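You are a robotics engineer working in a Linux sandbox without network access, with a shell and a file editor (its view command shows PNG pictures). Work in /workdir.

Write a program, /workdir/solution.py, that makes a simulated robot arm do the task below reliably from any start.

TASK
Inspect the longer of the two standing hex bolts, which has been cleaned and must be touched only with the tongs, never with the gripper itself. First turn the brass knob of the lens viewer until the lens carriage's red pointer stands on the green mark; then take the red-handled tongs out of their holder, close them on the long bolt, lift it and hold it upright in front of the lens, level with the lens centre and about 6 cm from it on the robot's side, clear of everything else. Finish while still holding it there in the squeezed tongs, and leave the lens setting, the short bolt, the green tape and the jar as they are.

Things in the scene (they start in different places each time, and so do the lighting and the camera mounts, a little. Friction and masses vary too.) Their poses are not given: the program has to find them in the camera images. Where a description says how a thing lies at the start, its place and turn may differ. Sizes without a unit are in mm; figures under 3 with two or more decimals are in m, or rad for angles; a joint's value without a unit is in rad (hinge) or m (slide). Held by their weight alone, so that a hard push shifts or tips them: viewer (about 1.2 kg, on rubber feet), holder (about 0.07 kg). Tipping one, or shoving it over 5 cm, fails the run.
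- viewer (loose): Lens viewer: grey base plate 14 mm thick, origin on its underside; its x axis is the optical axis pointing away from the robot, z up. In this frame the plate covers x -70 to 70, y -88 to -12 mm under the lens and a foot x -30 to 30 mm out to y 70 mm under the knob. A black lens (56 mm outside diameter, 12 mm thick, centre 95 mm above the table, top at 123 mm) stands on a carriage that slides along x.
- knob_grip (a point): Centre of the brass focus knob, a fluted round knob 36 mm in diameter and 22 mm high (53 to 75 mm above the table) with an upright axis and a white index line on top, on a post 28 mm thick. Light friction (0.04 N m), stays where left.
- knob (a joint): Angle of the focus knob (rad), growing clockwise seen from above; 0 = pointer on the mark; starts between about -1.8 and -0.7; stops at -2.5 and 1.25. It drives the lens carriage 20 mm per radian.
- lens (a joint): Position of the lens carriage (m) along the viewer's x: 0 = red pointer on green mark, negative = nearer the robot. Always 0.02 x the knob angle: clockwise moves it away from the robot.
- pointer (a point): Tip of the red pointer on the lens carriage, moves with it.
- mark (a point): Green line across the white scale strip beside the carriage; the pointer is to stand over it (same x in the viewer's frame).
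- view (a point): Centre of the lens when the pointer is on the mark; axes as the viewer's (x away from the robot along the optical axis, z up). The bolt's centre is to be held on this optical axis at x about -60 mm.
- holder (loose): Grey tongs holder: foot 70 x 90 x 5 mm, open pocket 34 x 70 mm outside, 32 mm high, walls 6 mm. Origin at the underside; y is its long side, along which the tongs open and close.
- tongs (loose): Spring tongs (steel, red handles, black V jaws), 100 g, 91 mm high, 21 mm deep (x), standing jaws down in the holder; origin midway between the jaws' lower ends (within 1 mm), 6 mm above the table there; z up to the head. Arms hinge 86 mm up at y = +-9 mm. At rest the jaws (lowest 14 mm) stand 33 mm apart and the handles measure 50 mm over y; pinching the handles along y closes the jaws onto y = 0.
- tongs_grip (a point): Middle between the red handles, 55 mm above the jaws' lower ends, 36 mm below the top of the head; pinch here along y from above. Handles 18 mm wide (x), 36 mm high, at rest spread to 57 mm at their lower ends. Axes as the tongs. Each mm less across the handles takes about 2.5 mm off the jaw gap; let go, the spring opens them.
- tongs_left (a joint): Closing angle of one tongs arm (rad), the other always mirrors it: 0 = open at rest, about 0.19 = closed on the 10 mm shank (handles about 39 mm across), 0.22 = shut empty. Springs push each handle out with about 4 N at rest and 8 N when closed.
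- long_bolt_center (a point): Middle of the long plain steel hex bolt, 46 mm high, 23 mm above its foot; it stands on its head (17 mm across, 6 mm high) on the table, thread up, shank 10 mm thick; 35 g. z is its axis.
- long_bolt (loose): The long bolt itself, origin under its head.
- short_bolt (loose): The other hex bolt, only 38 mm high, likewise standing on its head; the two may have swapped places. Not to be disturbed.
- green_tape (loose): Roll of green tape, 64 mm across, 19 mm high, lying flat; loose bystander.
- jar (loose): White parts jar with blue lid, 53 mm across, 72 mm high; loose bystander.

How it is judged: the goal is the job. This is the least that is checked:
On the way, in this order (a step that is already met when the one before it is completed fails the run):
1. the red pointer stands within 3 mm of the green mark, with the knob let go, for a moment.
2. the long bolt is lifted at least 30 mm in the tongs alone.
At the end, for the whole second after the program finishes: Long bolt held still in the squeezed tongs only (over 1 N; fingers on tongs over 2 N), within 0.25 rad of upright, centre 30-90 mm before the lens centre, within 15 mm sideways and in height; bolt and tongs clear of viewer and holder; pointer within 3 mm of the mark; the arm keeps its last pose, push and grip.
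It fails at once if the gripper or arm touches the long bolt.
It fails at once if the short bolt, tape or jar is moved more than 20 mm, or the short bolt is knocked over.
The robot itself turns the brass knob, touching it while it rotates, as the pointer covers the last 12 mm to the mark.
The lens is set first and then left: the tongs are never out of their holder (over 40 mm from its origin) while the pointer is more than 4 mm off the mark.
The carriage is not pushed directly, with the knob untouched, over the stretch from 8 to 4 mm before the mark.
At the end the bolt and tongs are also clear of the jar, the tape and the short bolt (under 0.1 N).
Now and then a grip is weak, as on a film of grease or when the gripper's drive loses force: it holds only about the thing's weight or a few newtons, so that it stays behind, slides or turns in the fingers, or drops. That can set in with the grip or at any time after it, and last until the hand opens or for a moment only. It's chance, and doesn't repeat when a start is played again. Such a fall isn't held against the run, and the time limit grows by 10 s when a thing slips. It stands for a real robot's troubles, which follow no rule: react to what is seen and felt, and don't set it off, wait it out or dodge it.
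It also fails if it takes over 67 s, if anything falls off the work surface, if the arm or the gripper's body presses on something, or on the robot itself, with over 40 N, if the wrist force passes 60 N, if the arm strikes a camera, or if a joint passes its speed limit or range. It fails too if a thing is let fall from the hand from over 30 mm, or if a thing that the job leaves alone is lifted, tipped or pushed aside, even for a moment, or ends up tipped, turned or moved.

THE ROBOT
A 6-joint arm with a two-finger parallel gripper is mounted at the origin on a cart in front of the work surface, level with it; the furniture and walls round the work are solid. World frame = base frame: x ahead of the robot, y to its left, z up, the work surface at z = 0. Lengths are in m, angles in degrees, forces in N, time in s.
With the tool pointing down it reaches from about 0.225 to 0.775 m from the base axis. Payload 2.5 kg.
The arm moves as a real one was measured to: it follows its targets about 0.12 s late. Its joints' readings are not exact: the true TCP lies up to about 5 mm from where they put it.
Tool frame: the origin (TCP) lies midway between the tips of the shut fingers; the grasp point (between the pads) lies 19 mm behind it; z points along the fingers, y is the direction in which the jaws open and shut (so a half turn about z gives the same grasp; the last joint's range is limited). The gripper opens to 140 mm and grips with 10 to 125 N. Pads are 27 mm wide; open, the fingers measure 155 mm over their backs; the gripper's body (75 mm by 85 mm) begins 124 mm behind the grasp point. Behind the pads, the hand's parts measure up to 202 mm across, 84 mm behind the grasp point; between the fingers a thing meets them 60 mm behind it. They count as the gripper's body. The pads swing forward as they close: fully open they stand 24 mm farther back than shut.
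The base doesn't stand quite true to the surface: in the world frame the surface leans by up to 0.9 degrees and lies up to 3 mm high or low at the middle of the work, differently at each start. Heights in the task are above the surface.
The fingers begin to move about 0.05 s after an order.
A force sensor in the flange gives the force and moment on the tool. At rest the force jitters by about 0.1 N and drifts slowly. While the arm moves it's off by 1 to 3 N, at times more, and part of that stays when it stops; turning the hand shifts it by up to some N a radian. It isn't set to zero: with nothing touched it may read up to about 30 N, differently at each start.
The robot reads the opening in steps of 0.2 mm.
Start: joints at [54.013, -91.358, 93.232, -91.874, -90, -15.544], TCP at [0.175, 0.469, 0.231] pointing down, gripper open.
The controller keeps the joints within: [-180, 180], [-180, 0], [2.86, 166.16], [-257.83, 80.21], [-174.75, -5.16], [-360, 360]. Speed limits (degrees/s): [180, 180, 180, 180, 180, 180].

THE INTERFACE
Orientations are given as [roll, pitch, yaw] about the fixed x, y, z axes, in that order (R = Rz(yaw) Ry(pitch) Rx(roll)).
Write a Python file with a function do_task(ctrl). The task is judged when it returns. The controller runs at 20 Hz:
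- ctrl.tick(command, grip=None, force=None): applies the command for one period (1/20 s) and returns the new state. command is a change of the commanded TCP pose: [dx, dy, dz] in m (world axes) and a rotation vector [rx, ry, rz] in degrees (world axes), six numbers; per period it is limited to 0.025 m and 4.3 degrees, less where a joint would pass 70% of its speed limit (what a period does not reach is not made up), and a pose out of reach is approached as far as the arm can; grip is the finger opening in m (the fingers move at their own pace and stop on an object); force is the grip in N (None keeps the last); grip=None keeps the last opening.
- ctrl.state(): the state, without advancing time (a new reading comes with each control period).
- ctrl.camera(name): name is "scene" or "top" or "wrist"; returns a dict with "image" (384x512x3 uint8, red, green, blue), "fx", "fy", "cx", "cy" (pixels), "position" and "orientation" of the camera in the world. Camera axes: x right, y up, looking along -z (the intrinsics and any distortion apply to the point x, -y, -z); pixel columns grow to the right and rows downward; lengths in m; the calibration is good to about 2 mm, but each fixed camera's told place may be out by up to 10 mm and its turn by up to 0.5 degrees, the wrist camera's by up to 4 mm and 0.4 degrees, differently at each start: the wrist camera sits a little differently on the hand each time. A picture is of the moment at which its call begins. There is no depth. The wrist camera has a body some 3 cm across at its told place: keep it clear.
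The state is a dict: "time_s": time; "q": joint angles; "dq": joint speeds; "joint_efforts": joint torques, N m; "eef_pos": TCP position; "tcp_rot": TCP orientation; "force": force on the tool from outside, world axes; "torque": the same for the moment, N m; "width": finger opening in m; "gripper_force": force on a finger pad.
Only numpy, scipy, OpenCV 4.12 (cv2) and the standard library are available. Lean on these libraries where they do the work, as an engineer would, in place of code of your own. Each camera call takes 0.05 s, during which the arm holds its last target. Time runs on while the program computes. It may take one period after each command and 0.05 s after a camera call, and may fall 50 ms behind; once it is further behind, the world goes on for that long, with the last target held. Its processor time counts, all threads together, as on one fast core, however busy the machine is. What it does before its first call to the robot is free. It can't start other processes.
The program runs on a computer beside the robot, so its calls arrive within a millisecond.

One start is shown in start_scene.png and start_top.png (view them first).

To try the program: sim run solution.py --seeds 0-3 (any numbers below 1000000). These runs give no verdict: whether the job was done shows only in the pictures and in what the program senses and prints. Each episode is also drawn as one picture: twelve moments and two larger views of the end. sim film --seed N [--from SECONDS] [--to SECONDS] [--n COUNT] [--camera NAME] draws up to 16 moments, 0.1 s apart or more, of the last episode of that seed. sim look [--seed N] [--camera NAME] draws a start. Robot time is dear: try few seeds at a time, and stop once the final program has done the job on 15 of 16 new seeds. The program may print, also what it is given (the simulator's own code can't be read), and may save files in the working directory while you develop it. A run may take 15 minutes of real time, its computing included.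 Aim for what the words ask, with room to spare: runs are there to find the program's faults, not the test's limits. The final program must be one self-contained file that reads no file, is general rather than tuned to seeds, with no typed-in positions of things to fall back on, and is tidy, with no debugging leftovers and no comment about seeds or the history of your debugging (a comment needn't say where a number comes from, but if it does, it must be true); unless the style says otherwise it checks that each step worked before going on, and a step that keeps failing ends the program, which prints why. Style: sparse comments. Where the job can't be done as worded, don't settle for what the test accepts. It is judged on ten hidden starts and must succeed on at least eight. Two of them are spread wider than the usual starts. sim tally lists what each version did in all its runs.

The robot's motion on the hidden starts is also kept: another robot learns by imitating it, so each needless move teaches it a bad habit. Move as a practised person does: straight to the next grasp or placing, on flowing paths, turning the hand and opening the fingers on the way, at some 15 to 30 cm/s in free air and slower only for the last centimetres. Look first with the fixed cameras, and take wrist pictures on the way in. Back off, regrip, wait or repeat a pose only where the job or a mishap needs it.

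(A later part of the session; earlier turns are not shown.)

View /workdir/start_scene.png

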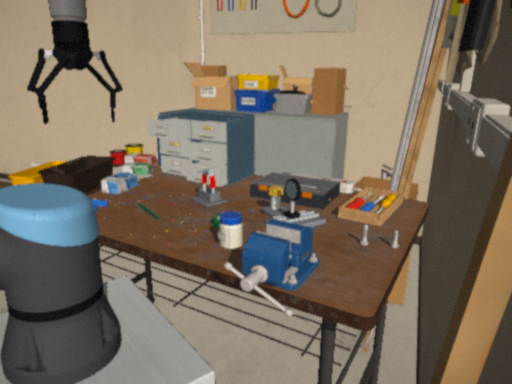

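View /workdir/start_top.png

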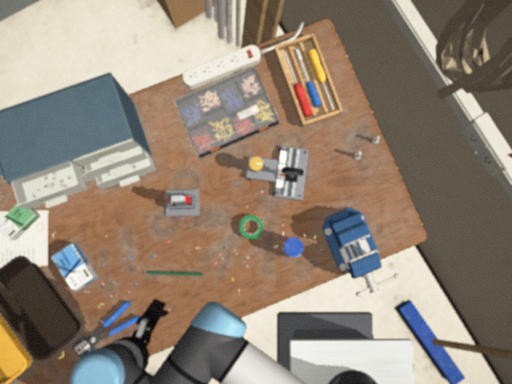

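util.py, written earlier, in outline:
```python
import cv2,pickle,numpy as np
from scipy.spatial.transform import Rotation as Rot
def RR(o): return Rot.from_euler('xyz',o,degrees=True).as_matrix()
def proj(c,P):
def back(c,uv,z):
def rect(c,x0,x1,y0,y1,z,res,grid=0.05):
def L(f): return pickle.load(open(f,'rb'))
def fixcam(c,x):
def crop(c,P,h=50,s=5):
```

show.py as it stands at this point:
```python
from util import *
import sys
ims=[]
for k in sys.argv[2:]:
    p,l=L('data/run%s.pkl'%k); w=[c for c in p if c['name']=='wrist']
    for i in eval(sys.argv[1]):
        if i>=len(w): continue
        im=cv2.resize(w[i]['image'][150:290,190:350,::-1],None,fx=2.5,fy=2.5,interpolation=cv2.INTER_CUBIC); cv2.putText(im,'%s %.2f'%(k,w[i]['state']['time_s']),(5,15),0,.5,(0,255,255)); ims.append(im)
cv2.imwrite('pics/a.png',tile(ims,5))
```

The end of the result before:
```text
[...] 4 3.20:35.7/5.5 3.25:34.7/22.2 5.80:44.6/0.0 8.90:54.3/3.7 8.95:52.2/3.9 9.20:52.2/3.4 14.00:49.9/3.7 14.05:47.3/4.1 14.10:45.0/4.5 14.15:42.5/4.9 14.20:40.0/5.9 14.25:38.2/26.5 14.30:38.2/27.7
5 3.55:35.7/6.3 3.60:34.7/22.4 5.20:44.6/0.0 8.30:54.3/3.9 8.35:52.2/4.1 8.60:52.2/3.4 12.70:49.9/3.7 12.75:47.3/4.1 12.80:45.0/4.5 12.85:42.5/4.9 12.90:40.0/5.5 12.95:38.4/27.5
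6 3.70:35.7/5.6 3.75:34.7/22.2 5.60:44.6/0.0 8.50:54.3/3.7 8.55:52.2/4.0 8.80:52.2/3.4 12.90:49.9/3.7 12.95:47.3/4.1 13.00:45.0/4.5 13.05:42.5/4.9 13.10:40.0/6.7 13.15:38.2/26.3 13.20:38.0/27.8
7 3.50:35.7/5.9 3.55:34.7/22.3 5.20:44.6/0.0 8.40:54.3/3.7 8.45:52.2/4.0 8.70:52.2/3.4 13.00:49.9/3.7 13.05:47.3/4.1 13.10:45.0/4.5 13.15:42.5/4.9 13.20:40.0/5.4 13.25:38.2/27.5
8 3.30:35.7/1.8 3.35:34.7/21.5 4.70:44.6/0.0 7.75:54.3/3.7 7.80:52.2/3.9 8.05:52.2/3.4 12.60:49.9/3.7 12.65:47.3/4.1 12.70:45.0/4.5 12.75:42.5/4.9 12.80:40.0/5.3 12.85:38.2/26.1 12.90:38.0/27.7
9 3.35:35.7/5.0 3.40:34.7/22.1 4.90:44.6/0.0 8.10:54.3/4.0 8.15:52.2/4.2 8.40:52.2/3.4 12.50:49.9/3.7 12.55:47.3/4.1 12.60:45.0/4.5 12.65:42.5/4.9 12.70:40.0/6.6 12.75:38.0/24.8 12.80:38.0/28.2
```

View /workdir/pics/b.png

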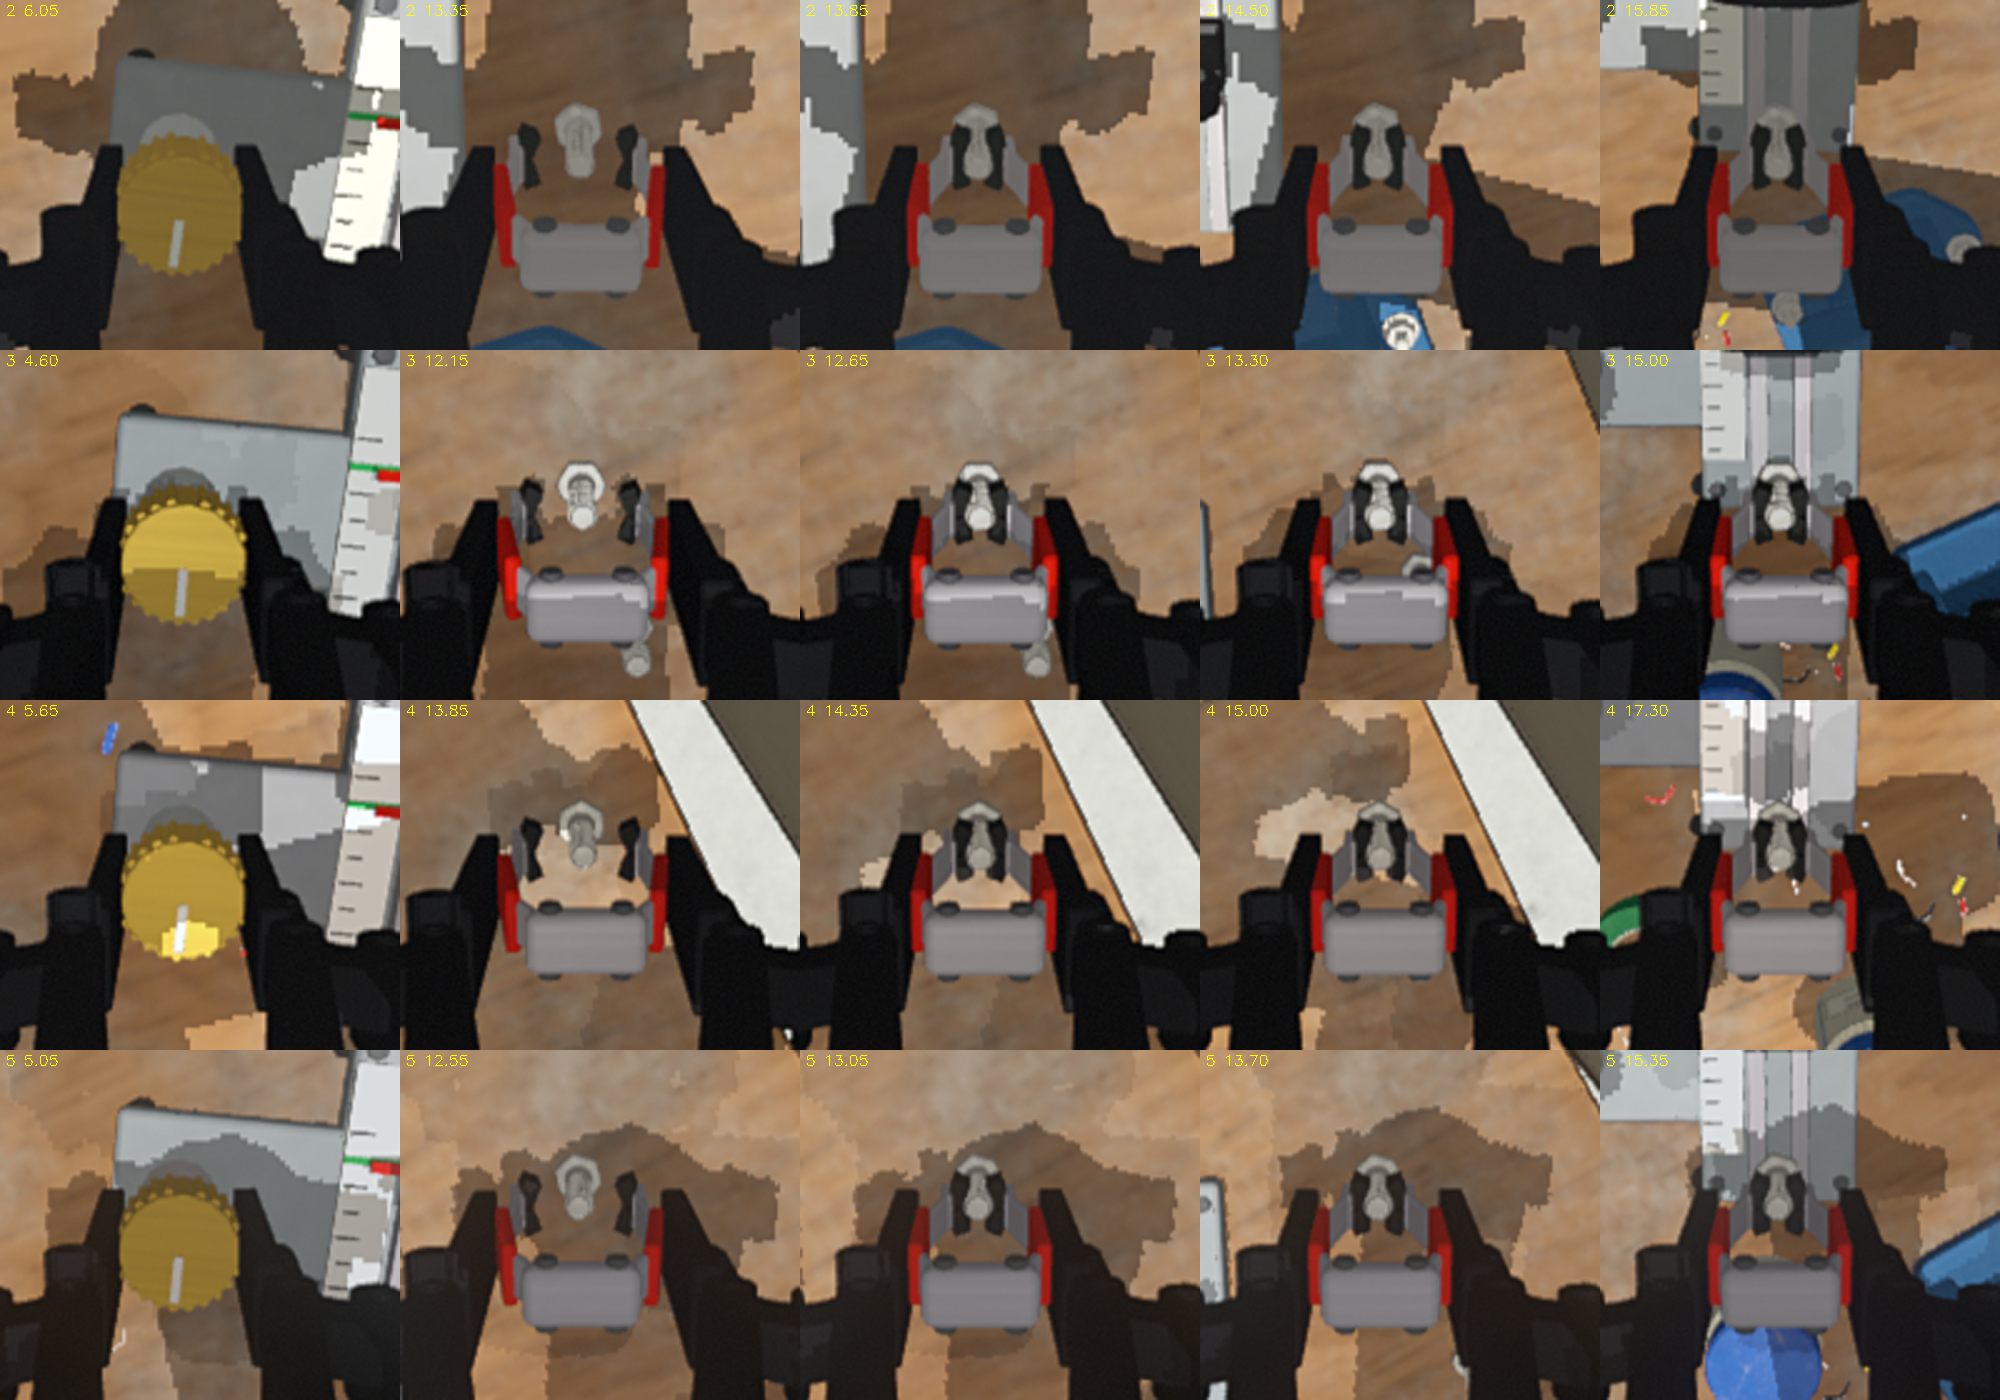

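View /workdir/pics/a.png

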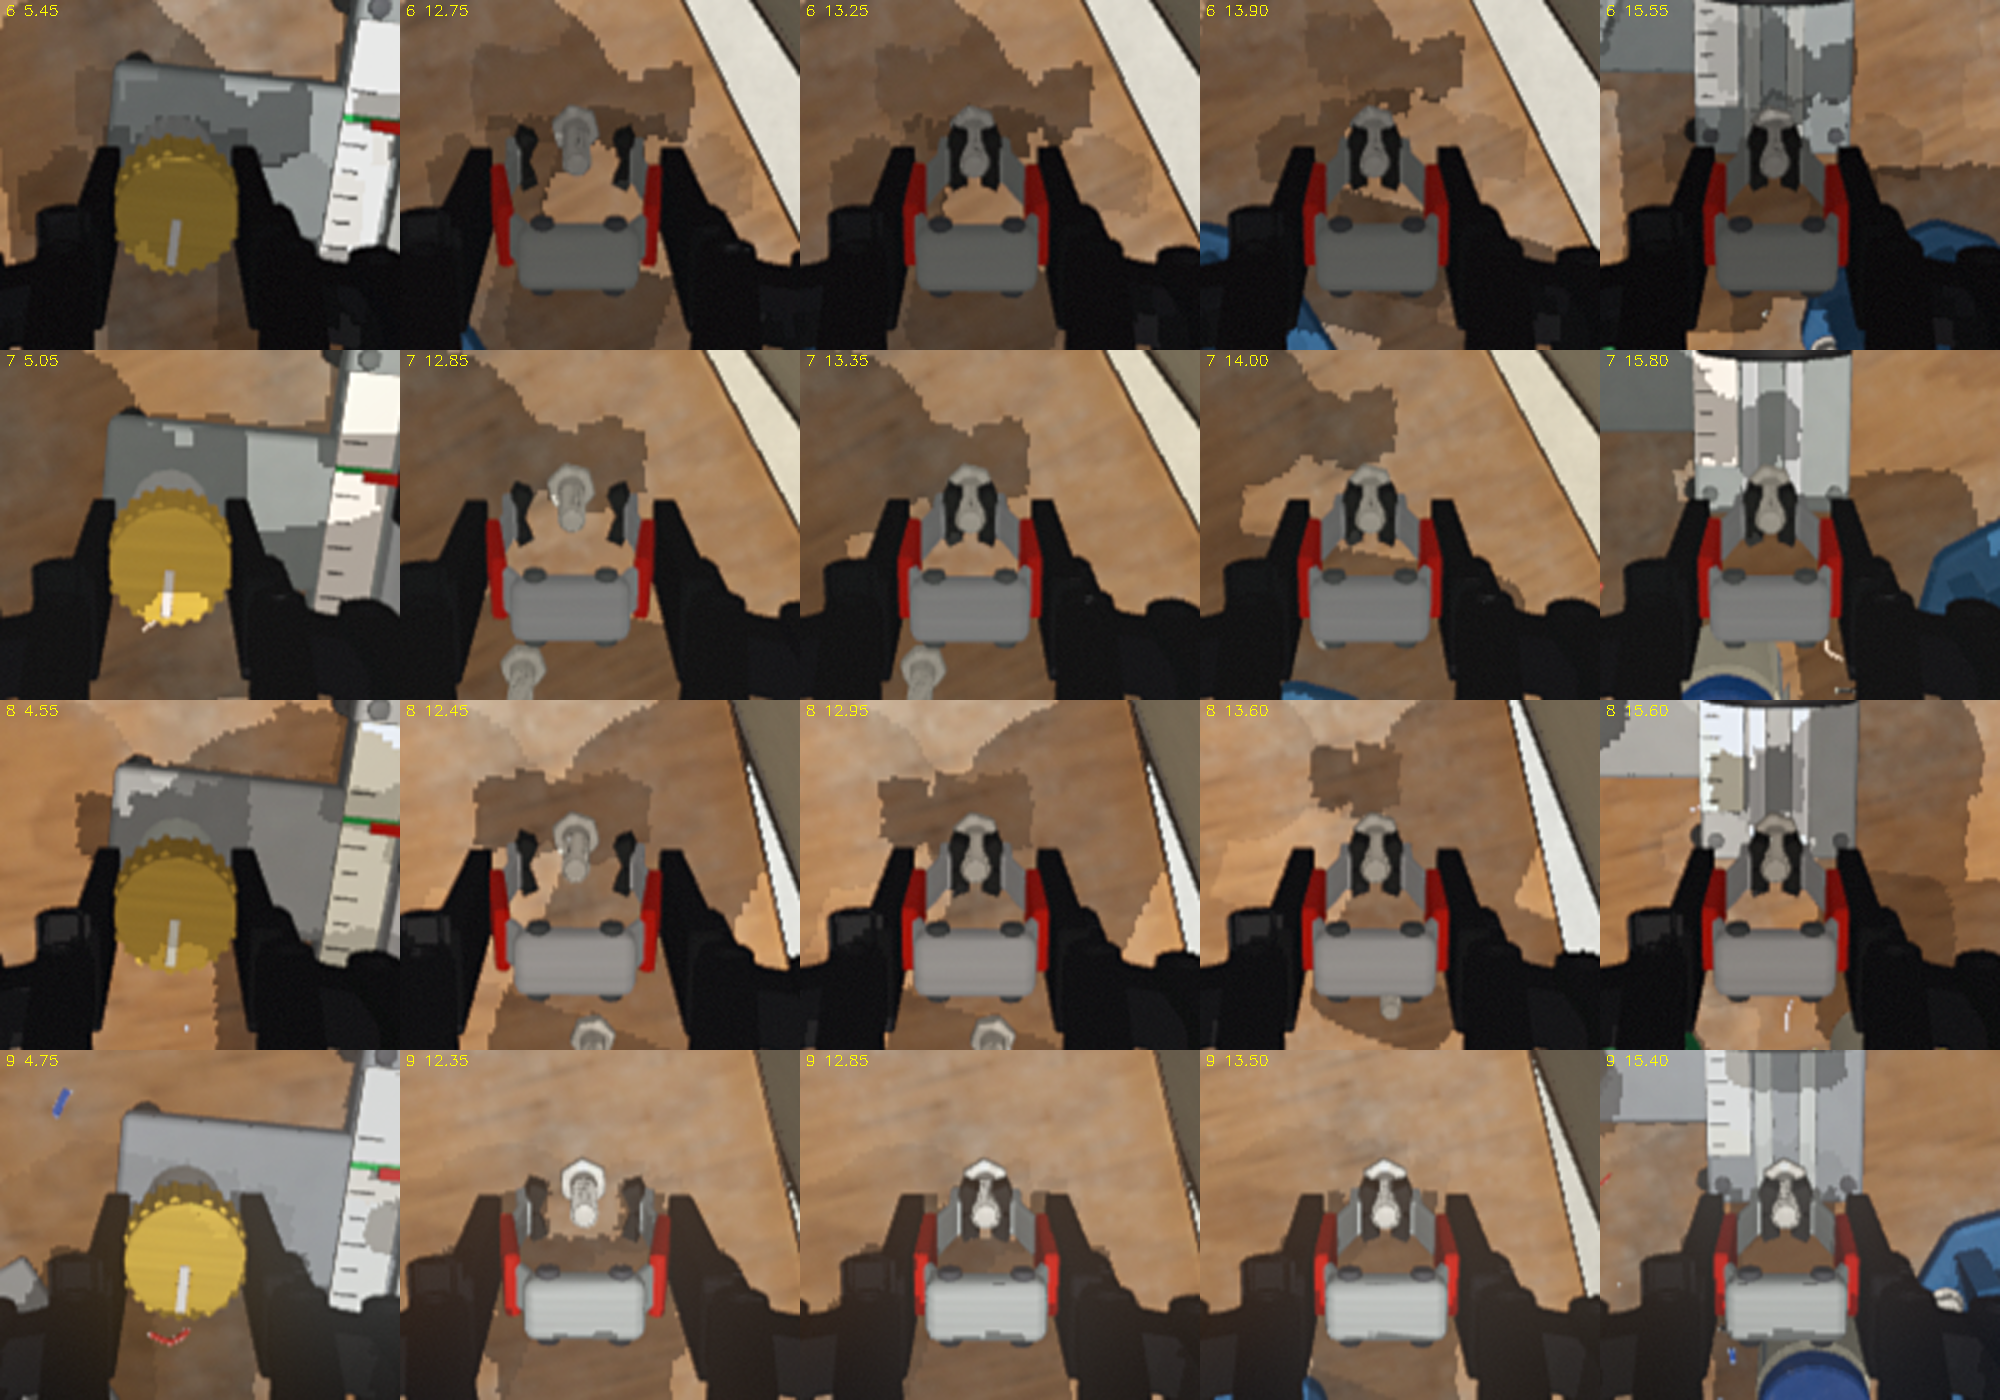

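```bash
cd /workdir; cat > frc.py <<'E'
from util import *
import sys
np.set_printoptions(precision=1,suppress=True,linewidth=170,legacy='1.25')
for k in sys.argv[1:]:
    p,l=L('data/run%s.pkl'%k)
    S=[x[3] for x in l]; F=np.array([s['force'] for s in S]); R=[RR(s['tcp_rot']) for s in S]
    Ft=np.array([r.T@f for r,f in zip(R,F)]); d=Ft-Ft[0]
    print(k,[(round(s['time_s'],2),np.round(x,1).tolist()) for s,x in list(zip(S,d))[::3] if np.linalg.norm(x)>4])
E
python3 frc.py 2 4 5 7; sed -n '1,75p' out1.txt; grep -c False out1.txt
```

```bash
cd /workdir; sim film --seed 3 --from 12.9 --to 15.2 --n 8 --camera scene; sim film --seed 3 --from 12.9 --to 15.2 --n 4 --camera wrist
```

```text
2 [(4.45, [-1.1, -4.0, -4.6]), (4.6, [-1.3, -4.3, -5.6]), (4.75, [-2.4, -4.8, -5.6]), (4.9, [-3.9, -6.5, -6.0]), (5.05, [-4.3, -5.5, -6.7]), (5.2, [-6.0, -6.0, -7.0]), (5.35, [-5.4, -5.6, -6.7]), (5.5, [-6.2, -5.3, -6.5]), (5.65, [-3.9, -5.1, -5.6]), (5.8, [-4.0, -5.0, -5.7]), (5.95, [-4.0, -4.9, -5.8]), (6.15, [-4.1, -5.2, -5.6]), (14.3, [1.9, -1.5, 3.4]), (14.45, [1.2, -1.9, 3.4])]
4 [(3.85, [-2.1, -3.1, -3.0]), (4.0, [-1.2, -1.6, -4.2]), (4.15, [-1.6, -2.2, -5.1]), (4.3, [-1.9, -2.5, -7.0]), (4.45, [-0.1, -2.0, -7.4]), (4.6, [-0.6, -0.5, -6.6]), (4.75, [-0.1, -1.3, -6.8]), (4.9, [0.9, -0.7, -5.8]), (5.05, [1.0, -0.8, -5.6]), (5.2, [1.0, -0.1, -6.3]), (5.35, [1.6, 0.2, -6.3]), (5.5, [1.9, 0.1, -6.1]), (5.65, [1.5, 0.1, -5.6]), (5.85, [8.1, 4.4, -0.4]), (6.0, [7.7, 4.1, -0.2]), (6.15, [7.8, 3.9, 0.4]), (6.3, [7.2, 3.8, 1.9]), (6.45, [8.7, 4.7, 1.1]), (6.6, [9.2, 4.3, 0.1]), (6.75, [9.9, 5.4, -0.5]), (6.95, [10.2, 2.3, 0.9]), (7.1, [10.3, 3.4, 0.4]), (7.3, [11.1, 3.5, 0.1]), (7.45, [10.1, 2.8, -0.4]), (7.65, [11.2, 2.0, -0.9]), (7.8, [11.0, 2.1, -0.6]), (8.0, [11.7, 1.6, 0.5]), (8.15, [11.8, 2.3, 0.1]), (8.3, [11.4, 1.8, -0.1]), (8.45, [11.2, 1.6, 0.4]), (8.6, [10.9, 1.6, 0.0]), (8.75, [11.6, 2.1, -0.1]), (8.9, [11.3, 2.4, -1.1]), (9.05, [11.4, 2.2, -0.6]), (9.2, [11.7, 2.1, 1.1]),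 (9.35, [11.7, 1.6, 1.4]), (9.5, [11.6, 2.8, 2.4]), (9.65, [12.0, 1.8, 1.4]), (9.8, [11.4, 3.0, 1.9]), (10.0, [10.4, 1.9, 1.1]), (10.15, [10.1, 1.4, -0.2]), (10.3, [10.2, 1.9, 1.8]), (10.45, [9.5, 1.6, 1.2]), (10.6, [9.9, 2.3, 1.2]), (10.75, [10.3, 1.8, 1.3]), (10.9, [8.8, 2.9, 0.7]), (11.05, [10.4, 2.0, 0.2]), (11.2, [10.2, 2.4, 0.8]), (11.35, [10.2, 2.6, 1.6]), (11.5, [8.8, 2.8, 1.8]), (11.7, [8.6, 1.8, 0.5]), (11.85, [9.3, 3.5, 0.4]), (12.05, [8.5, 1.9, 0.9]), (12.25, [9.1, 3.8, 1.0]), (12.4, [9.6, 4.3, -0.7]), (12.6, [8.9, 4.2, 0.9]), (12.75, [8.7, 3.5, 1.4]), (12.95, [8.6, 3.9, 0.8]), (13.1, [8.0, 2.9, 2.2]), (13.3, [8.7, 3.4, 0.9]), (13.45, [8.8, 3.4, 1.2]), (13.6, [8.6, 2.9, 0.9]), (13.75, [9.2, 4.0, 1.4]), (13.95, [9.0, 3.7, 0.9]), (14.1, [8.8, 3.5, 0.9]), (14.25, [9.2, 3.8, 0.7]), (14.45, [8.8, 3.6, 0.9]), (14.6, [8.6, 3.2, 2.4]), (14.75, [8.7, 3.3, 2.7]), (14.9, [8.5, 4.6, 3.8]), (15.1, [8.6, 2.9, 1.2]), (15.25, [8.5, 4.1, 0.5]), (15.4, [10.2, 5.2, 0.7]), (15.55, [8.5, 3.4, 2.0]), (15.7, [8.7, 4.4, 3.2]), (15.85, [9.7, 4.5, 1.9]), (16.0, [8.4, 4.9, 1.4]), (16.15, [9.1, 4.9, 1.0]), (16.3, [9.4, 4.2, 1.1]), (16.5, [10.0, 4.3, 1.3]), (16.65, [6.9, 2.4, 0.4]), (16.8, [7.2, 3.1, 0.3]), (16.95, [8.5, 3.9, 1.7]), (17.1, [9.2, 3.6, 1.6]), (17.25, [9.1, 3.1, 1.7])]
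5 [(3.55, [-0.2, 13.8, -2.6]), (4.45, [-3.4, 0.3, -3.5]), (4.6, [-3.7, -0.2, -3.2]), (4.75, [-4.0, 0.5, -4.8]), (4.9, [-3.8, -0.2, -3.6]), (5.05, [-4.7, -0.2, -3.5]), (5.25, [-2.6, 3.2, -0.4]), (5.4, [-2.6, 3.1, -0.4]), (5.55, [-2.8, 3.4, 0.0]), (5.7, [-2.1, 3.7, 0.5]), (5.85, [-3.0, 4.2, 0.1]), (6.0, [-1.8, 4.9, -0.8]), (6.15, [-1.8, 3.7, 0.7]), (6.35, [-3.1, 4.5, -0.2]), (9.85, [-3.3, 2.7, 0.5]), (10.0, [-3.5, 2.5, 0.3]), (10.15, [-3.5, 2.4, 0.6]), (10.5, [-3.6, 3.0, 1.5]), (11.05, [-3.6, 2.4, -0.6]), (11.2, [-2.1, 5.0, -0.6]), (11.4, [-2.7, 3.6, 0.4]), (11.6, [-3.2, 3.9, 2.1]), (11.75, [-2.7, 3.5, 0.9]), (11.95, [-3.3, 3.7, 0.6]), (12.1, [-2.5, 4.1, 0.4]), (12.25, [-2.6, 3.0, 1.0]), (12.4, [-2.6, 3.7, 0.3]), (12.55, [-2.5, 3.6, 1.0]), (12.75, [-3.1, 3.6, 0.2]), (12.9, [-2.9, 3.5, 0.3]), (13.05, [-3.3, 3.7, -0.6]), (13.25, [-2.8, 3.4, 0.7]), (13.4, [-3.5, 3.8, 2.3]), (13.55, [-2.4, 3.9, 2.2]), (13.7, [-3.5, 3.4, 2.0]), (13.9, [-2.2, 3.5, 1.6]), (14.05, [-1.9, 4.4, -0.1]), (14.2, [-2.2, 5.1, 0.1]), (14.35, [-3.2, 3.7, 1.2]), (14.55, [-1.5, 4.6, 0.3]), (14.7, [-4.7, 3.1, 0.8]), (14.85, [-3.5, 3.8, 0.4]), (15.0, [-3.2, 4.3, 1.1]), (15.15, [-3.1, 3.8, 2.3]), (15.3, [-2.6, 3.3, 2.0])]
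7 [(4.15, [-1.0, -2.9, -3.3]), (4.3, [-1.9, -5.7, -4.1]), (4.45, [-4.2, -6.2, -3.8]), (4.6, [-4.2, -7.4, -3.2]), (4.75, [-6.6, -10.0, -4.1]), (4.9, [-8.4, -11.0, -3.7]), (5.05, [-8.2, -10.9, -3.9]), (5.25, [-6.5, -8.1, -0.1]), (5.4, [-6.2, -8.3, -0.1]), (5.55, [-6.8, -8.0, 0.8]), (5.7, [-5.9, -8.5, 1.5]), (5.85, [-4.7, -7.6, 0.5]), (6.0, [-5.5, -8.6, -1.4]), (6.15, [-5.2, -6.7, -0.5]), (6.3, [-6.7, -7.6, 0.7]), (6.5, [-7.3, -8.2, -0.4]), (6.65, [-7.1, -8.2, 0.8]), (6.85, [-8.0, -8.4, -1.0]), (7.0, [-9.2, -9.1, -1.0]), (7.2, [-8.1, -8.8, -0.2]), (7.4, [-8.4, -8.9, -0.7]), (7.55, [-8.6, -8.0, -0.6]), (7.7, [-7.6, -8.2, -0.1]), (7.85, [-8.2, -8.6, -0.1]), (8.0, [-8.3, -7.8, 0.1]), (8.15, [-8.4, -9.4, -0.3]), (8.3, [-8.1, -9.2, -0.6]), (8.45, [-7.9, -9.0, -1.2]), (8.6, [-8.0, -9.0, -1.2]), (8.75, [-8.4, -8.7, 1.3]), (8.9, [-8.9, -8.2, 1.8]), (9.05, [-8.4, -8.9, 1.9]), (9.2, [-8.2, -8.9, 2.8]), (9.4, [-8.1, -8.5, -0.0]), (9.55, [-9.6, -9.9, 0.3]), (9.7, [-9.5, -9.6, -0.3]), (9.85, [-9.2, -8.7, 0.4]), (10.0, [-9.7, -9.0, 1.8]), (10.15, [-7.9, -8.1, 0.8]), (10.3, [-7.9, -8.6, 0.1]), (10.45, [-6.5, -7.6, 2.0]), (10.65, [-9.2, -9.2, 1.3]), (10.8, [-7.7, -8.7, 0.1]), (11.0, [-8.2, -11.0, 1.9]), (11.15, [-6.6, -8.0, 0.9]), (11.35, [-6.8, -8.3, -0.2]), (11.5, [-6.3, -7.3, -0.9]), (11.7, [-6.5, -8.1, 0.2]), (11.9, [-7.4, -8.2, 2.1]), (12.05, [-6.4, -8.9, 1.6]), (12.25, [-6.9, -8.1, 0.9]), (12.4, [-6.8, -7.9, -0.2]), (12.55, [-7.1, -8.3, 0.9]), (12.7, [-6.3, -8.3, 0.7]), (12.85, [-6.3, -8.0, 0.2]), (13.05, [-6.7, -8.0, 0.3]), (13.2, [-6.8, -8.1, 0.1]), (13.35, [-6.9, -8.5, 0.1]), (13.55, [-6.6, -8.5, 0.4]), (13.7, [-7.0, -8.9, 2.6]), (13.85, [-6.4, -7.9, 3.0]), (14.0, [-6.9, -9.7, 2.3]), (14.2, [-6.5, -7.7, 1.8]), (14.35, [-6.4, -7.1, -0.1]), (14.5, [-6.5, -7.5, 0.9]), (14.65, [-6.7, -8.5, 1.1]), (14.8, [-6.9, -8.2, 2.9]), (15.0, [-5.8, -7.2, 1.6]), (15.15, [-6.2, -9.3, 0.2]), (15.3, [-7.8, -9.1, 1.4]), (15.45, [-7.0, -8.8, 0.1]), (15.6, [-6.6, -8.6, 2.1]), (15.75, [-6.5, -8.0, 0.8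])]
seed 3: ran (17.2 s)
  peaks (forces smoothed over 0.04 s; joint_speed as a share of its limit): {'wrist_N': 11.82, 'joint_speed': 0.41}
  printed:
    start [585. 114.   0.  87. -25.] [510. 321.   6. 393.] [array([654., -60.,   0.,  38.]), array([585., -21.,   0.,  48.])]
    look 1.35 [355. 331. 186.] 75 58.0 0.0
       see viewer_model True [583.4 116.9  -3.4  54.4 -34.5] [1.6 1.9 2.6 6.2 0.5] [35  0 39 29]
       see standing_tongs_model True [509.9 328.1   4.7 356.4] [ 1.   0.7  2.8 14.6] [ 0 40 17]
    look 1.75 [426. 277. 168.] 79 58.0 0.0
       see viewer_model True [583.7 116.8  -4.   53.8 -34.6] [0.8 1.2 1.8 4.4 0.4] [37  0  0 30]
       see standing_tongs_model True [509.8 328.4   5.6 351. ] [ 0.5  0.2  1.6 10.3] [ 0 40 26]
    look 2.3 [528. 201. 141.] 97 58.0 0.0
       see viewer_model True [583.7 117.1  -3.9  52.5 -34.5] [0.4 0.8 1.3 3.9 0.3] [17  0 40 20]
       see standing_tongs_model True [509.7 328.7   7.4 345.5] [0.2 0.2 1.  7. ] [ 0 26 37]
    look 2.75 [580. 162. 112.] 107 58.0 0.0
       see viewer_model True [583.3 117.8  -2.8  51.1 -34.4] [0.2 0.4 1.1 3.2 0.2] [38  0 39 36]
    look 6.05 [581. 163.  47.] 8 34.7 22.4
       see viewer_model True [582.8 118.2  -1.8  47.5   0.4] [0.3 0.2 0.7 4.5 0.3] [31  0 37 31]
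    look 7.2 [562. 208. 127.] 11 58.0 0.0
       see viewer_model True [582.2 118.4  -1.7  46.2   0.5] [0.2 0.3 0.7 3.7 0.2] [34  0 38 23]
       see standing_tongs_model True [509.8 328.9   7.3 345.3] [0.4 0.3 0.8 6.3] [ 0 19 39]
    look 7.45 [541. 256. 131.] 15 73.9 0.0
       see standing_tongs_model True [509.9 328.6   7.4 344.6] [0.4 0.2 0.9 6.4] [ 0 18 24]
    look 7.8 [515. 318. 131.] 19 73.9 0.0
       see standing_tongs_model True [510.1 328.4   7.6 343.7] [0.4 0.2 0.8 6.4] [ 0 30 40]
    look 8.1 [510. 329. 104.] 20 73.9 0.0
       see standing_tongs_model True [510.5 328.5   7.5 341.8] [0.4 0.2 0.8 6.2] [ 0 31 32]
    look 10.15 [511. 329. 116.] 20 52.2 3.4
       held [  0.9  -0.  -31.8  -1.1   3.3] [ 0 31 30  0  0 19 21 23 24]
    look 11.05 [539. 191. 187.] 13 52.2 3.4
       held [  1.1  -0.  -31.8  -1.    3.4] [ 0 31 30  0  0 20 20 22 24]
       see bolt_model True [653.7 -55.7  -2.6  37.1] [0.4 2.3 3.5 1. ] [25 34]
       see bolt_model True [583.3 -14.   -3.1  46.1] [0.4 2.  3.6 1.2] [26 27]
    look 11.35 [552. 127. 186.] 10 52.2 3.4
       held [  1.   -0.  -31.6  -1.2   3.4] [ 0 32 30  0  0 20 20 23 24]
       see bolt_model True [653.8 -55.5  -2.4  37.1] [0.2 1.4 2.6 0.8] [22 34]
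       see bolt_model True [583.4 -13.6  -2.6  46.1] [0.4 1.1 2.5 1. ] [24 34]
    look 11.65 [565.  64. 185.] 7 52.2 3.4
       held [  1.1  -0.  -31.7  -1.    3.3] [ 0 31 25  0  0 20 20 24 24]
       see bolt_model True [653.9 -54.5  -1.2  37. ] [0.2 0.8 2.  0.7] [19 33]
       see bolt_model True [583.6 -12.7  -1.2  46.2] [0.4 0.5 1.9 0.9] [20 34]
    look 12.0 [580.  -2. 174.] 3 52.2 3.4
       held [  1.2   0.  -31.5  -1.2   3.3] [ 0 29 30  0  0 20 21 24 24]
       see bolt_model True [654.  -54.   -0.3  36.9] [0.2 0.4 1.6 0.7] [14 40]
       see bolt_model True [583.9 -12.3  -0.6  46.3] [0.4 0.3 1.5 0.9] [18 33]
    look 12.3 [582. -13. 127.] 3 52.2 3.4
       held [  0.9   0.  -31.5  -1.3   3.3] [ 0 29 30  0  0 20 21 24 24]
       see bolt_model True [654.3 -54.2  -0.3  37. ] [0.2 0.3 1.6 0.7] [13 40]
       see bolt_model True [584.3 -12.4  -0.8  46.5] [0.4 0.2 1.5 0.8] [19 33]
    look 12.65 [582. -12.  88.] 3 52.2 3.4
       held [  1.    0.  -31.6  -1.3   3.3] [ 0 30 31  0  0 20 20 24 23]
       see bolt_model True [654.6 -54.3  -0.3  37. ] [0.2 0.3 1.6 0.7] [13 35]
       see bolt_model True [584.6 -12.7  -0.9  46.6] [0.4 0.2 1.5 0.7] [20 33]
    look 13.35 [583. -13.  59.] 3 52.2 3.4
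       held [  1.   -0.  -31.5  -1.3   3.3] [ 0 32 31  0  0 20 21 24 23]
       see bolt_model True [654.9 -54.6  -0.3  37.1] [0.2 0.3 1.5 0.6] [15 34]
       see bolt_model True [584.8 -12.9  -0.9  46.7] [0.5 0.2 1.5 0.7] [21 33]
    look 13.85 [583. -13.  59.] 3 38.2 27.6
       held [  0.8   0.1 -31.5  -0.6  17.1] [ 0 11  6  0  0 18 17 22 23]
    look 14.5 [583. -13. 116.] 3 38.2 27.6
       held [  0.8   0.2 -31.5  -0.6  17.1] [ 0 11  7  0  0 18 17 22 23]
       see viewer_model True [582.7 119.6   0.   44.1   0.5] [0.2 0.3 0.5 3.5 0.2] [39  0 26  8]
    look 14.9 [576.   3. 185.] 3 38.2 27.6
       held [  0.9   0.1 -31.5  -0.5  17.1] [ 0 10  8  0  0 18 17 22 23]
       see viewer_model True [582.4 120.2   0.1  43.9   0.5] [0.2 0.3 0.6 3.6 0.2] [38  0 17  6]
    look 15.85 [543.  68. 132.] 3 38.2 27.6
       held [  0.8   0.1 -31.5  -0.5  17.1] [ 0 11  6  0  0 20 17 22 23]
       see viewer_model True [582.6 119.7   0.1  44.    0.5] [0.3 0.3 0.7 3.7 0.2] [38  0  0  5]
    saved run 2
seed 4: ran (16.7 s)
  peaks (forces smoothed over 0.04 s; joint_speed as a share of its limit): {'wrist_N': 5.38, 'joint_speed': 0.41}
  printed:
    start [ 585.  165.    0. -175.  -25.] [462. 333.   6. 393.] [array([522., -36.,   0.,  39.]), array([639.,  -9.,   0.,  48.])]
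    look 1.25 [346. 363. 190.] 68 58.0 0.0
       see standing_tongs_model True [470.2 328.2   9.7 449.5] [ 0.9  1.   3.4 12.8] [ 0 40 10]
    look 1.7 [432. 309. 169.] 68 58.0 0.0
22
```

```text
picture: /workdir/pics/part_0_3.png
picture: /workdir/pics/part_1_3.png
```

View /workdir/pics/part_0_3.png

View /workdir/pics/part_1_3.png

```bash
cd /workdir; grep -E "^seed.*ran|False" out1.txt; grep -A1 -E "look .* 34.7 " out1.txt | grep see; grep -B4 -E "look .* 38.[024] 2[0-9]" out1.txt | grep -E "look .* 52.2" -A3 | cut -c1-100
```

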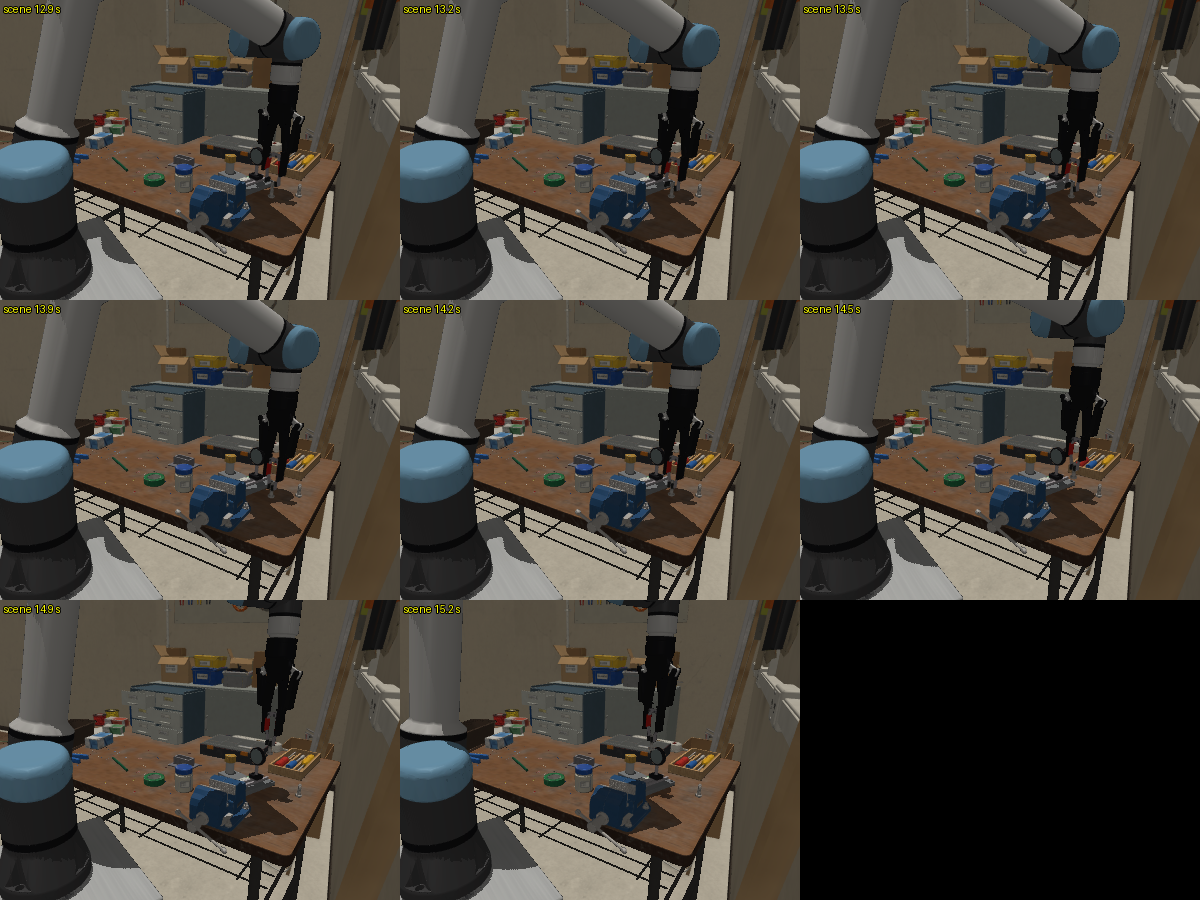

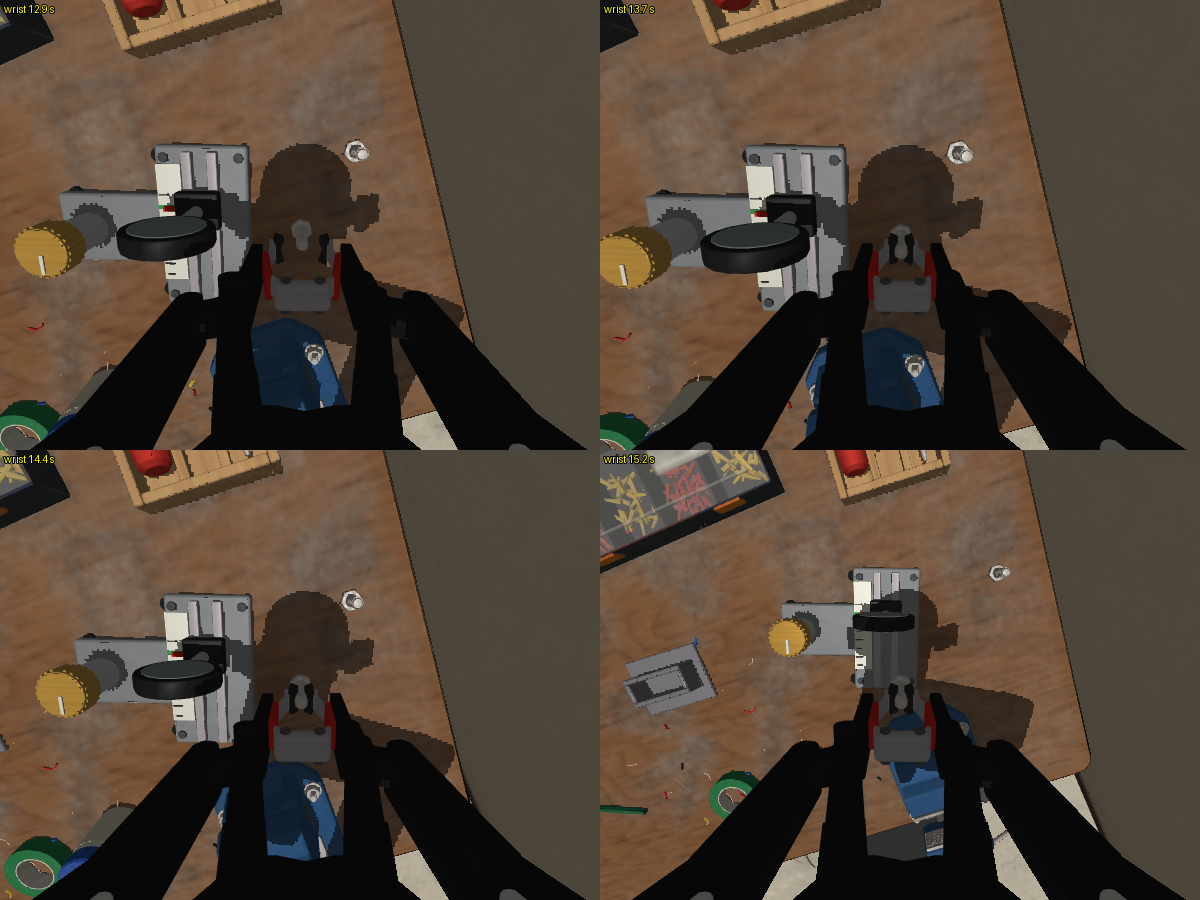

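```text
seed 3: ran (17.2 s)
seed 4: ran (16.7 s)
       see standing_tongs_model False [470.4 328.7  11.7 447.4] [0.6 0.5 1.1 8.3] [0 0 3]
       see bolt_model False [533.  -41.1   6.2  35.9] [0.8 0.6 1.7 0.8] [12  8]
       see bolt_model False [533.2 -41.4   4.9  36.1] [0.9 0.5 1.4 0.6] [ 2 19]
seed 5: ran (18.65 s)
       see standing_tongs_model False [ 434.9  446.    10.1 -465.6] [0.6 0.6 1.1 8.5] [ 0 20  0]
       see bolt_model False [530.4 -17.2  -1.5  36.5] [1.  0.5 1.4 0.6] [ 0 24]
       see bolt_model False [530.4 -17.2  -1.2  36.5] [1.1 0.6 1.4 0.6] [0 0]
       see viewer_model False [519.5 224.4   1.1 -79.9   0.1] [0.4 0.5 0.9 4.2 0.2] [ 0  0 10  9]
seed 6: ran (16.35 s)
       see bolt_model False [594.8 -29.7   2.7  36.5] [0.6 0.5 1.5 0.8] [ 0 24]
       see bolt_model False [595.2 -29.6   2.3  36.7] [0.8 0.6 1.5 0.8] [0 2]
seed 7: ran (16.97 s, 0.07 s of it while the program computed)
       see viewer_model False [ 617.1  115.4    2.7 -102.     0.2] [0.5 0.5 0.9 4.2 0.2] [1 0 0 0]
seed 8: ran (16.95 s)
       see standing_tongs_model False [468.9 427.7   8.  -24.1] [0.6 0.5 1.  8.6] [ 0 20  4]
       see bolt_model False [548.7 -67.4   3.4  36.3] [0.8 0.7 1.9 0.8] [ 0 23]
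       see bolt_model False [548.8 -67.4   2.7  36.1] [0.9 0.8 1.9 0.8] [10  0]
       see viewer_model False [581.3 247.6   0.7 111.5   0.1] [0.4 0.5 0.8 4.2 0.2] [0 0 5 0]
seed 9: ran (16.75 s, 0.05 s of it while the program computed)
       see standing_tongs_model False [ 441.7  296.3    8.6 -851. ] [ 0.6  0.6  1.4 11.6] [ 0  0 25]
       see bolt_model False [ 487.7 -141.     4.3   35.8] [0.9 0.9 1.9 0.7] [0 0]
       see bolt_model False [ 488.  -140.2    5.    35.7] [1.  1.  2.  0.7] [0 6]
       see bolt_model False [ 487.7 -141.     4.3   35.8] [1.  1.  2.  0.7] [0 0]
       see bolt_model False [ 487.7 -141.     4.3   35.8] [1.1 1.1 2.1 0.7] [0 0]
       see viewer_model False [541.1 200.4   1.  103.3  -0.1] [0.5 0.4 0.8 4.1 0.3] [0 0 8 6]
seed 10: ran (17.15 s)
       see bolt_model False [532.5 -29.2   1.9  37.1] [0.7 0.5 1.6 1.2] [0 0]
       see viewer_model False [ 584.5  177.9    2.3 -140.2    0. ] [0.4 0.5 0.8 3.9 0.2] [ 7  0 17 10]
       see viewer_model True [582.8 118.2  -1.8  47.5   0.4] [0.3 0.2 0.7 4.5 0.3] [31  0 37 31]
       see viewer_model True [ 594.8  159.4    3.5 -172.3    0.1] [0.3 0.2 0.7 4.6 0.3] [30  0 40 31]
       see viewer_model True [520.3 223.8  -0.8 -77.7   0.1] [0.3 0.2 0.7 4.5 0.3] [27  0 38 30]
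       see viewer_model True [571.9 159.4   2.  -55.3  -0.2] [0.3 0.2 0.7 4.4 0.3] [27  0 34 31]
       see viewer_model True [ 617.6  115.2    2.5 -101.9    0.2] [0.3 0.2 0.7 4.6 0.3] [27  0 37 30]
       see viewer_model True [582.  247.1   0.9 108.4  -0.1] [0.2 0.2 0.7 4.7 0.3] [23  0 38 31]
       see viewer_model True [541.4 200.1   1.1 101.7  -0.2] [0.2 0.2 0.7 4.4 0.3] [36  0 36 31]
       see viewer_model True [ 584.4  176.6    0.8 -139.8   -0. ] [0.3 0.2 0.7 4.4 0.3] [31  0 39 31]
    look 13.35 [583. -13.  59.] 3 52.2 3.4
       held [  1.   -0.  -31.5  -1.3   3.3] [ 0 32 31  0  0 20 21 24 23]
       see bolt_model True [654.9 -54.6  -0.3  37.1] [0.2 0.3 1.5 0.6] [15 34]
       see bolt_model True [584.8 -12.9  -0.9  46.7] [0.5 0.2 1.5 0.7] [21 33]
--
    look 12.55 [649. -13.  65.] -10 52.2 3.4
       held [  0.7   0.  -31.8   0.4   3.4] [ 0 32 30  0  0 19 20 21 22]
       see bolt_model False [533.2 -41.4   4.9  36.1] [0.9 0.5 1.4 0.6] [ 2 19]
       see bolt_model True [650.6 -13.6   4.2  43.6] [0.4 0.2 1.4 0.7] [19 33]
--
    look 13.85 [702. -59.  57.] -4 52.2 3.4
       held [  0.5   0.1 -31.7   0.2   3. ] [ 0 30 22  0  0 18 21 24 24]
       see bolt_model True [702.6 -59.4  -3.7  44.6] [0.4 0.2 1.5 0.7] [18 33]
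       see bolt_model False [530.4 -17.2  -1.2  36.5] [1.1 0.6 1.4 0.6] [0 0]
--
    look 12.15 [654. -13.  62.] -3 52.2 3.4
       held [  0.8   0.2 -31.7   0.3   3.4] [ 0 26 14  0  0 19 17 21 25]
       see bolt_model True [655.  -13.3   1.4  43.7] [0.4 0.2 1.4 0.7] [20 33]
       see bolt_model True [595.  -30.2   2.5  36.4] [0.7 0.2 1.4 0.7] [22  8]
--
    look 12.75 [549. -96.  61.] -6 52.2 3.4
       held [  1.3   0.1 -31.8  -0.6   3.3] [ 0 26 25  0  0 21 21 24 24]
       see bolt_model True [550.2 -95.8   0.5  43.9] [0.5 0.2 1.5 0.7] [20 34]
       see bolt_model True [658.6 -47.4   2.5  36.1] [0.2 0.3 1.4 0.8] [15 33]
--
    look 12.45 [636. -49.  62.] 6 52.2 3.4
       held [  0.3  -0.  -31.7  -0.1   3.1] [ 0 29 25  0  0 21 20 24 24]
       see bolt_model True [636.4 -49.5   2.2  43.8] [0.5 0.2 1.5 0.7] [20 33]
       see bolt_model True [549.1 -66.6   2.5  36.2] [0.9 0.2 1.5 0.6] [24 34]
--
    look 12.35 [608. -53.  64.] 6 52.2 3.4
       held [  0.   -0.  -32.   -0.    3.2] [ 0 30 32  0  0  1  2 12  7]
       see bolt_model True [607.5 -53.4   3.6  43.5] [0.5 0.2 1.6 0.7] [19 33]
       see bolt_model False [ 487.7 -141.     4.3   35.8] [1.1 1.1 2.1 0.7] [0 0]
--
    look 12.85 [607. -60.  60.] -8 52.2 3.4
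       held [  0.6   0.1 -31.7   0.4   3.3] [ 0 30 29  0  0 20 21 23 24]
       see bolt_model True [607.3 -60.6  -0.4  44.6] [0.5 0.2 1.5 0.8] [20 33]
       see bolt_model True [532.7 -29.7   1.1  36.8] [0.8 0.3 1.4 0.7] [24 29]
```

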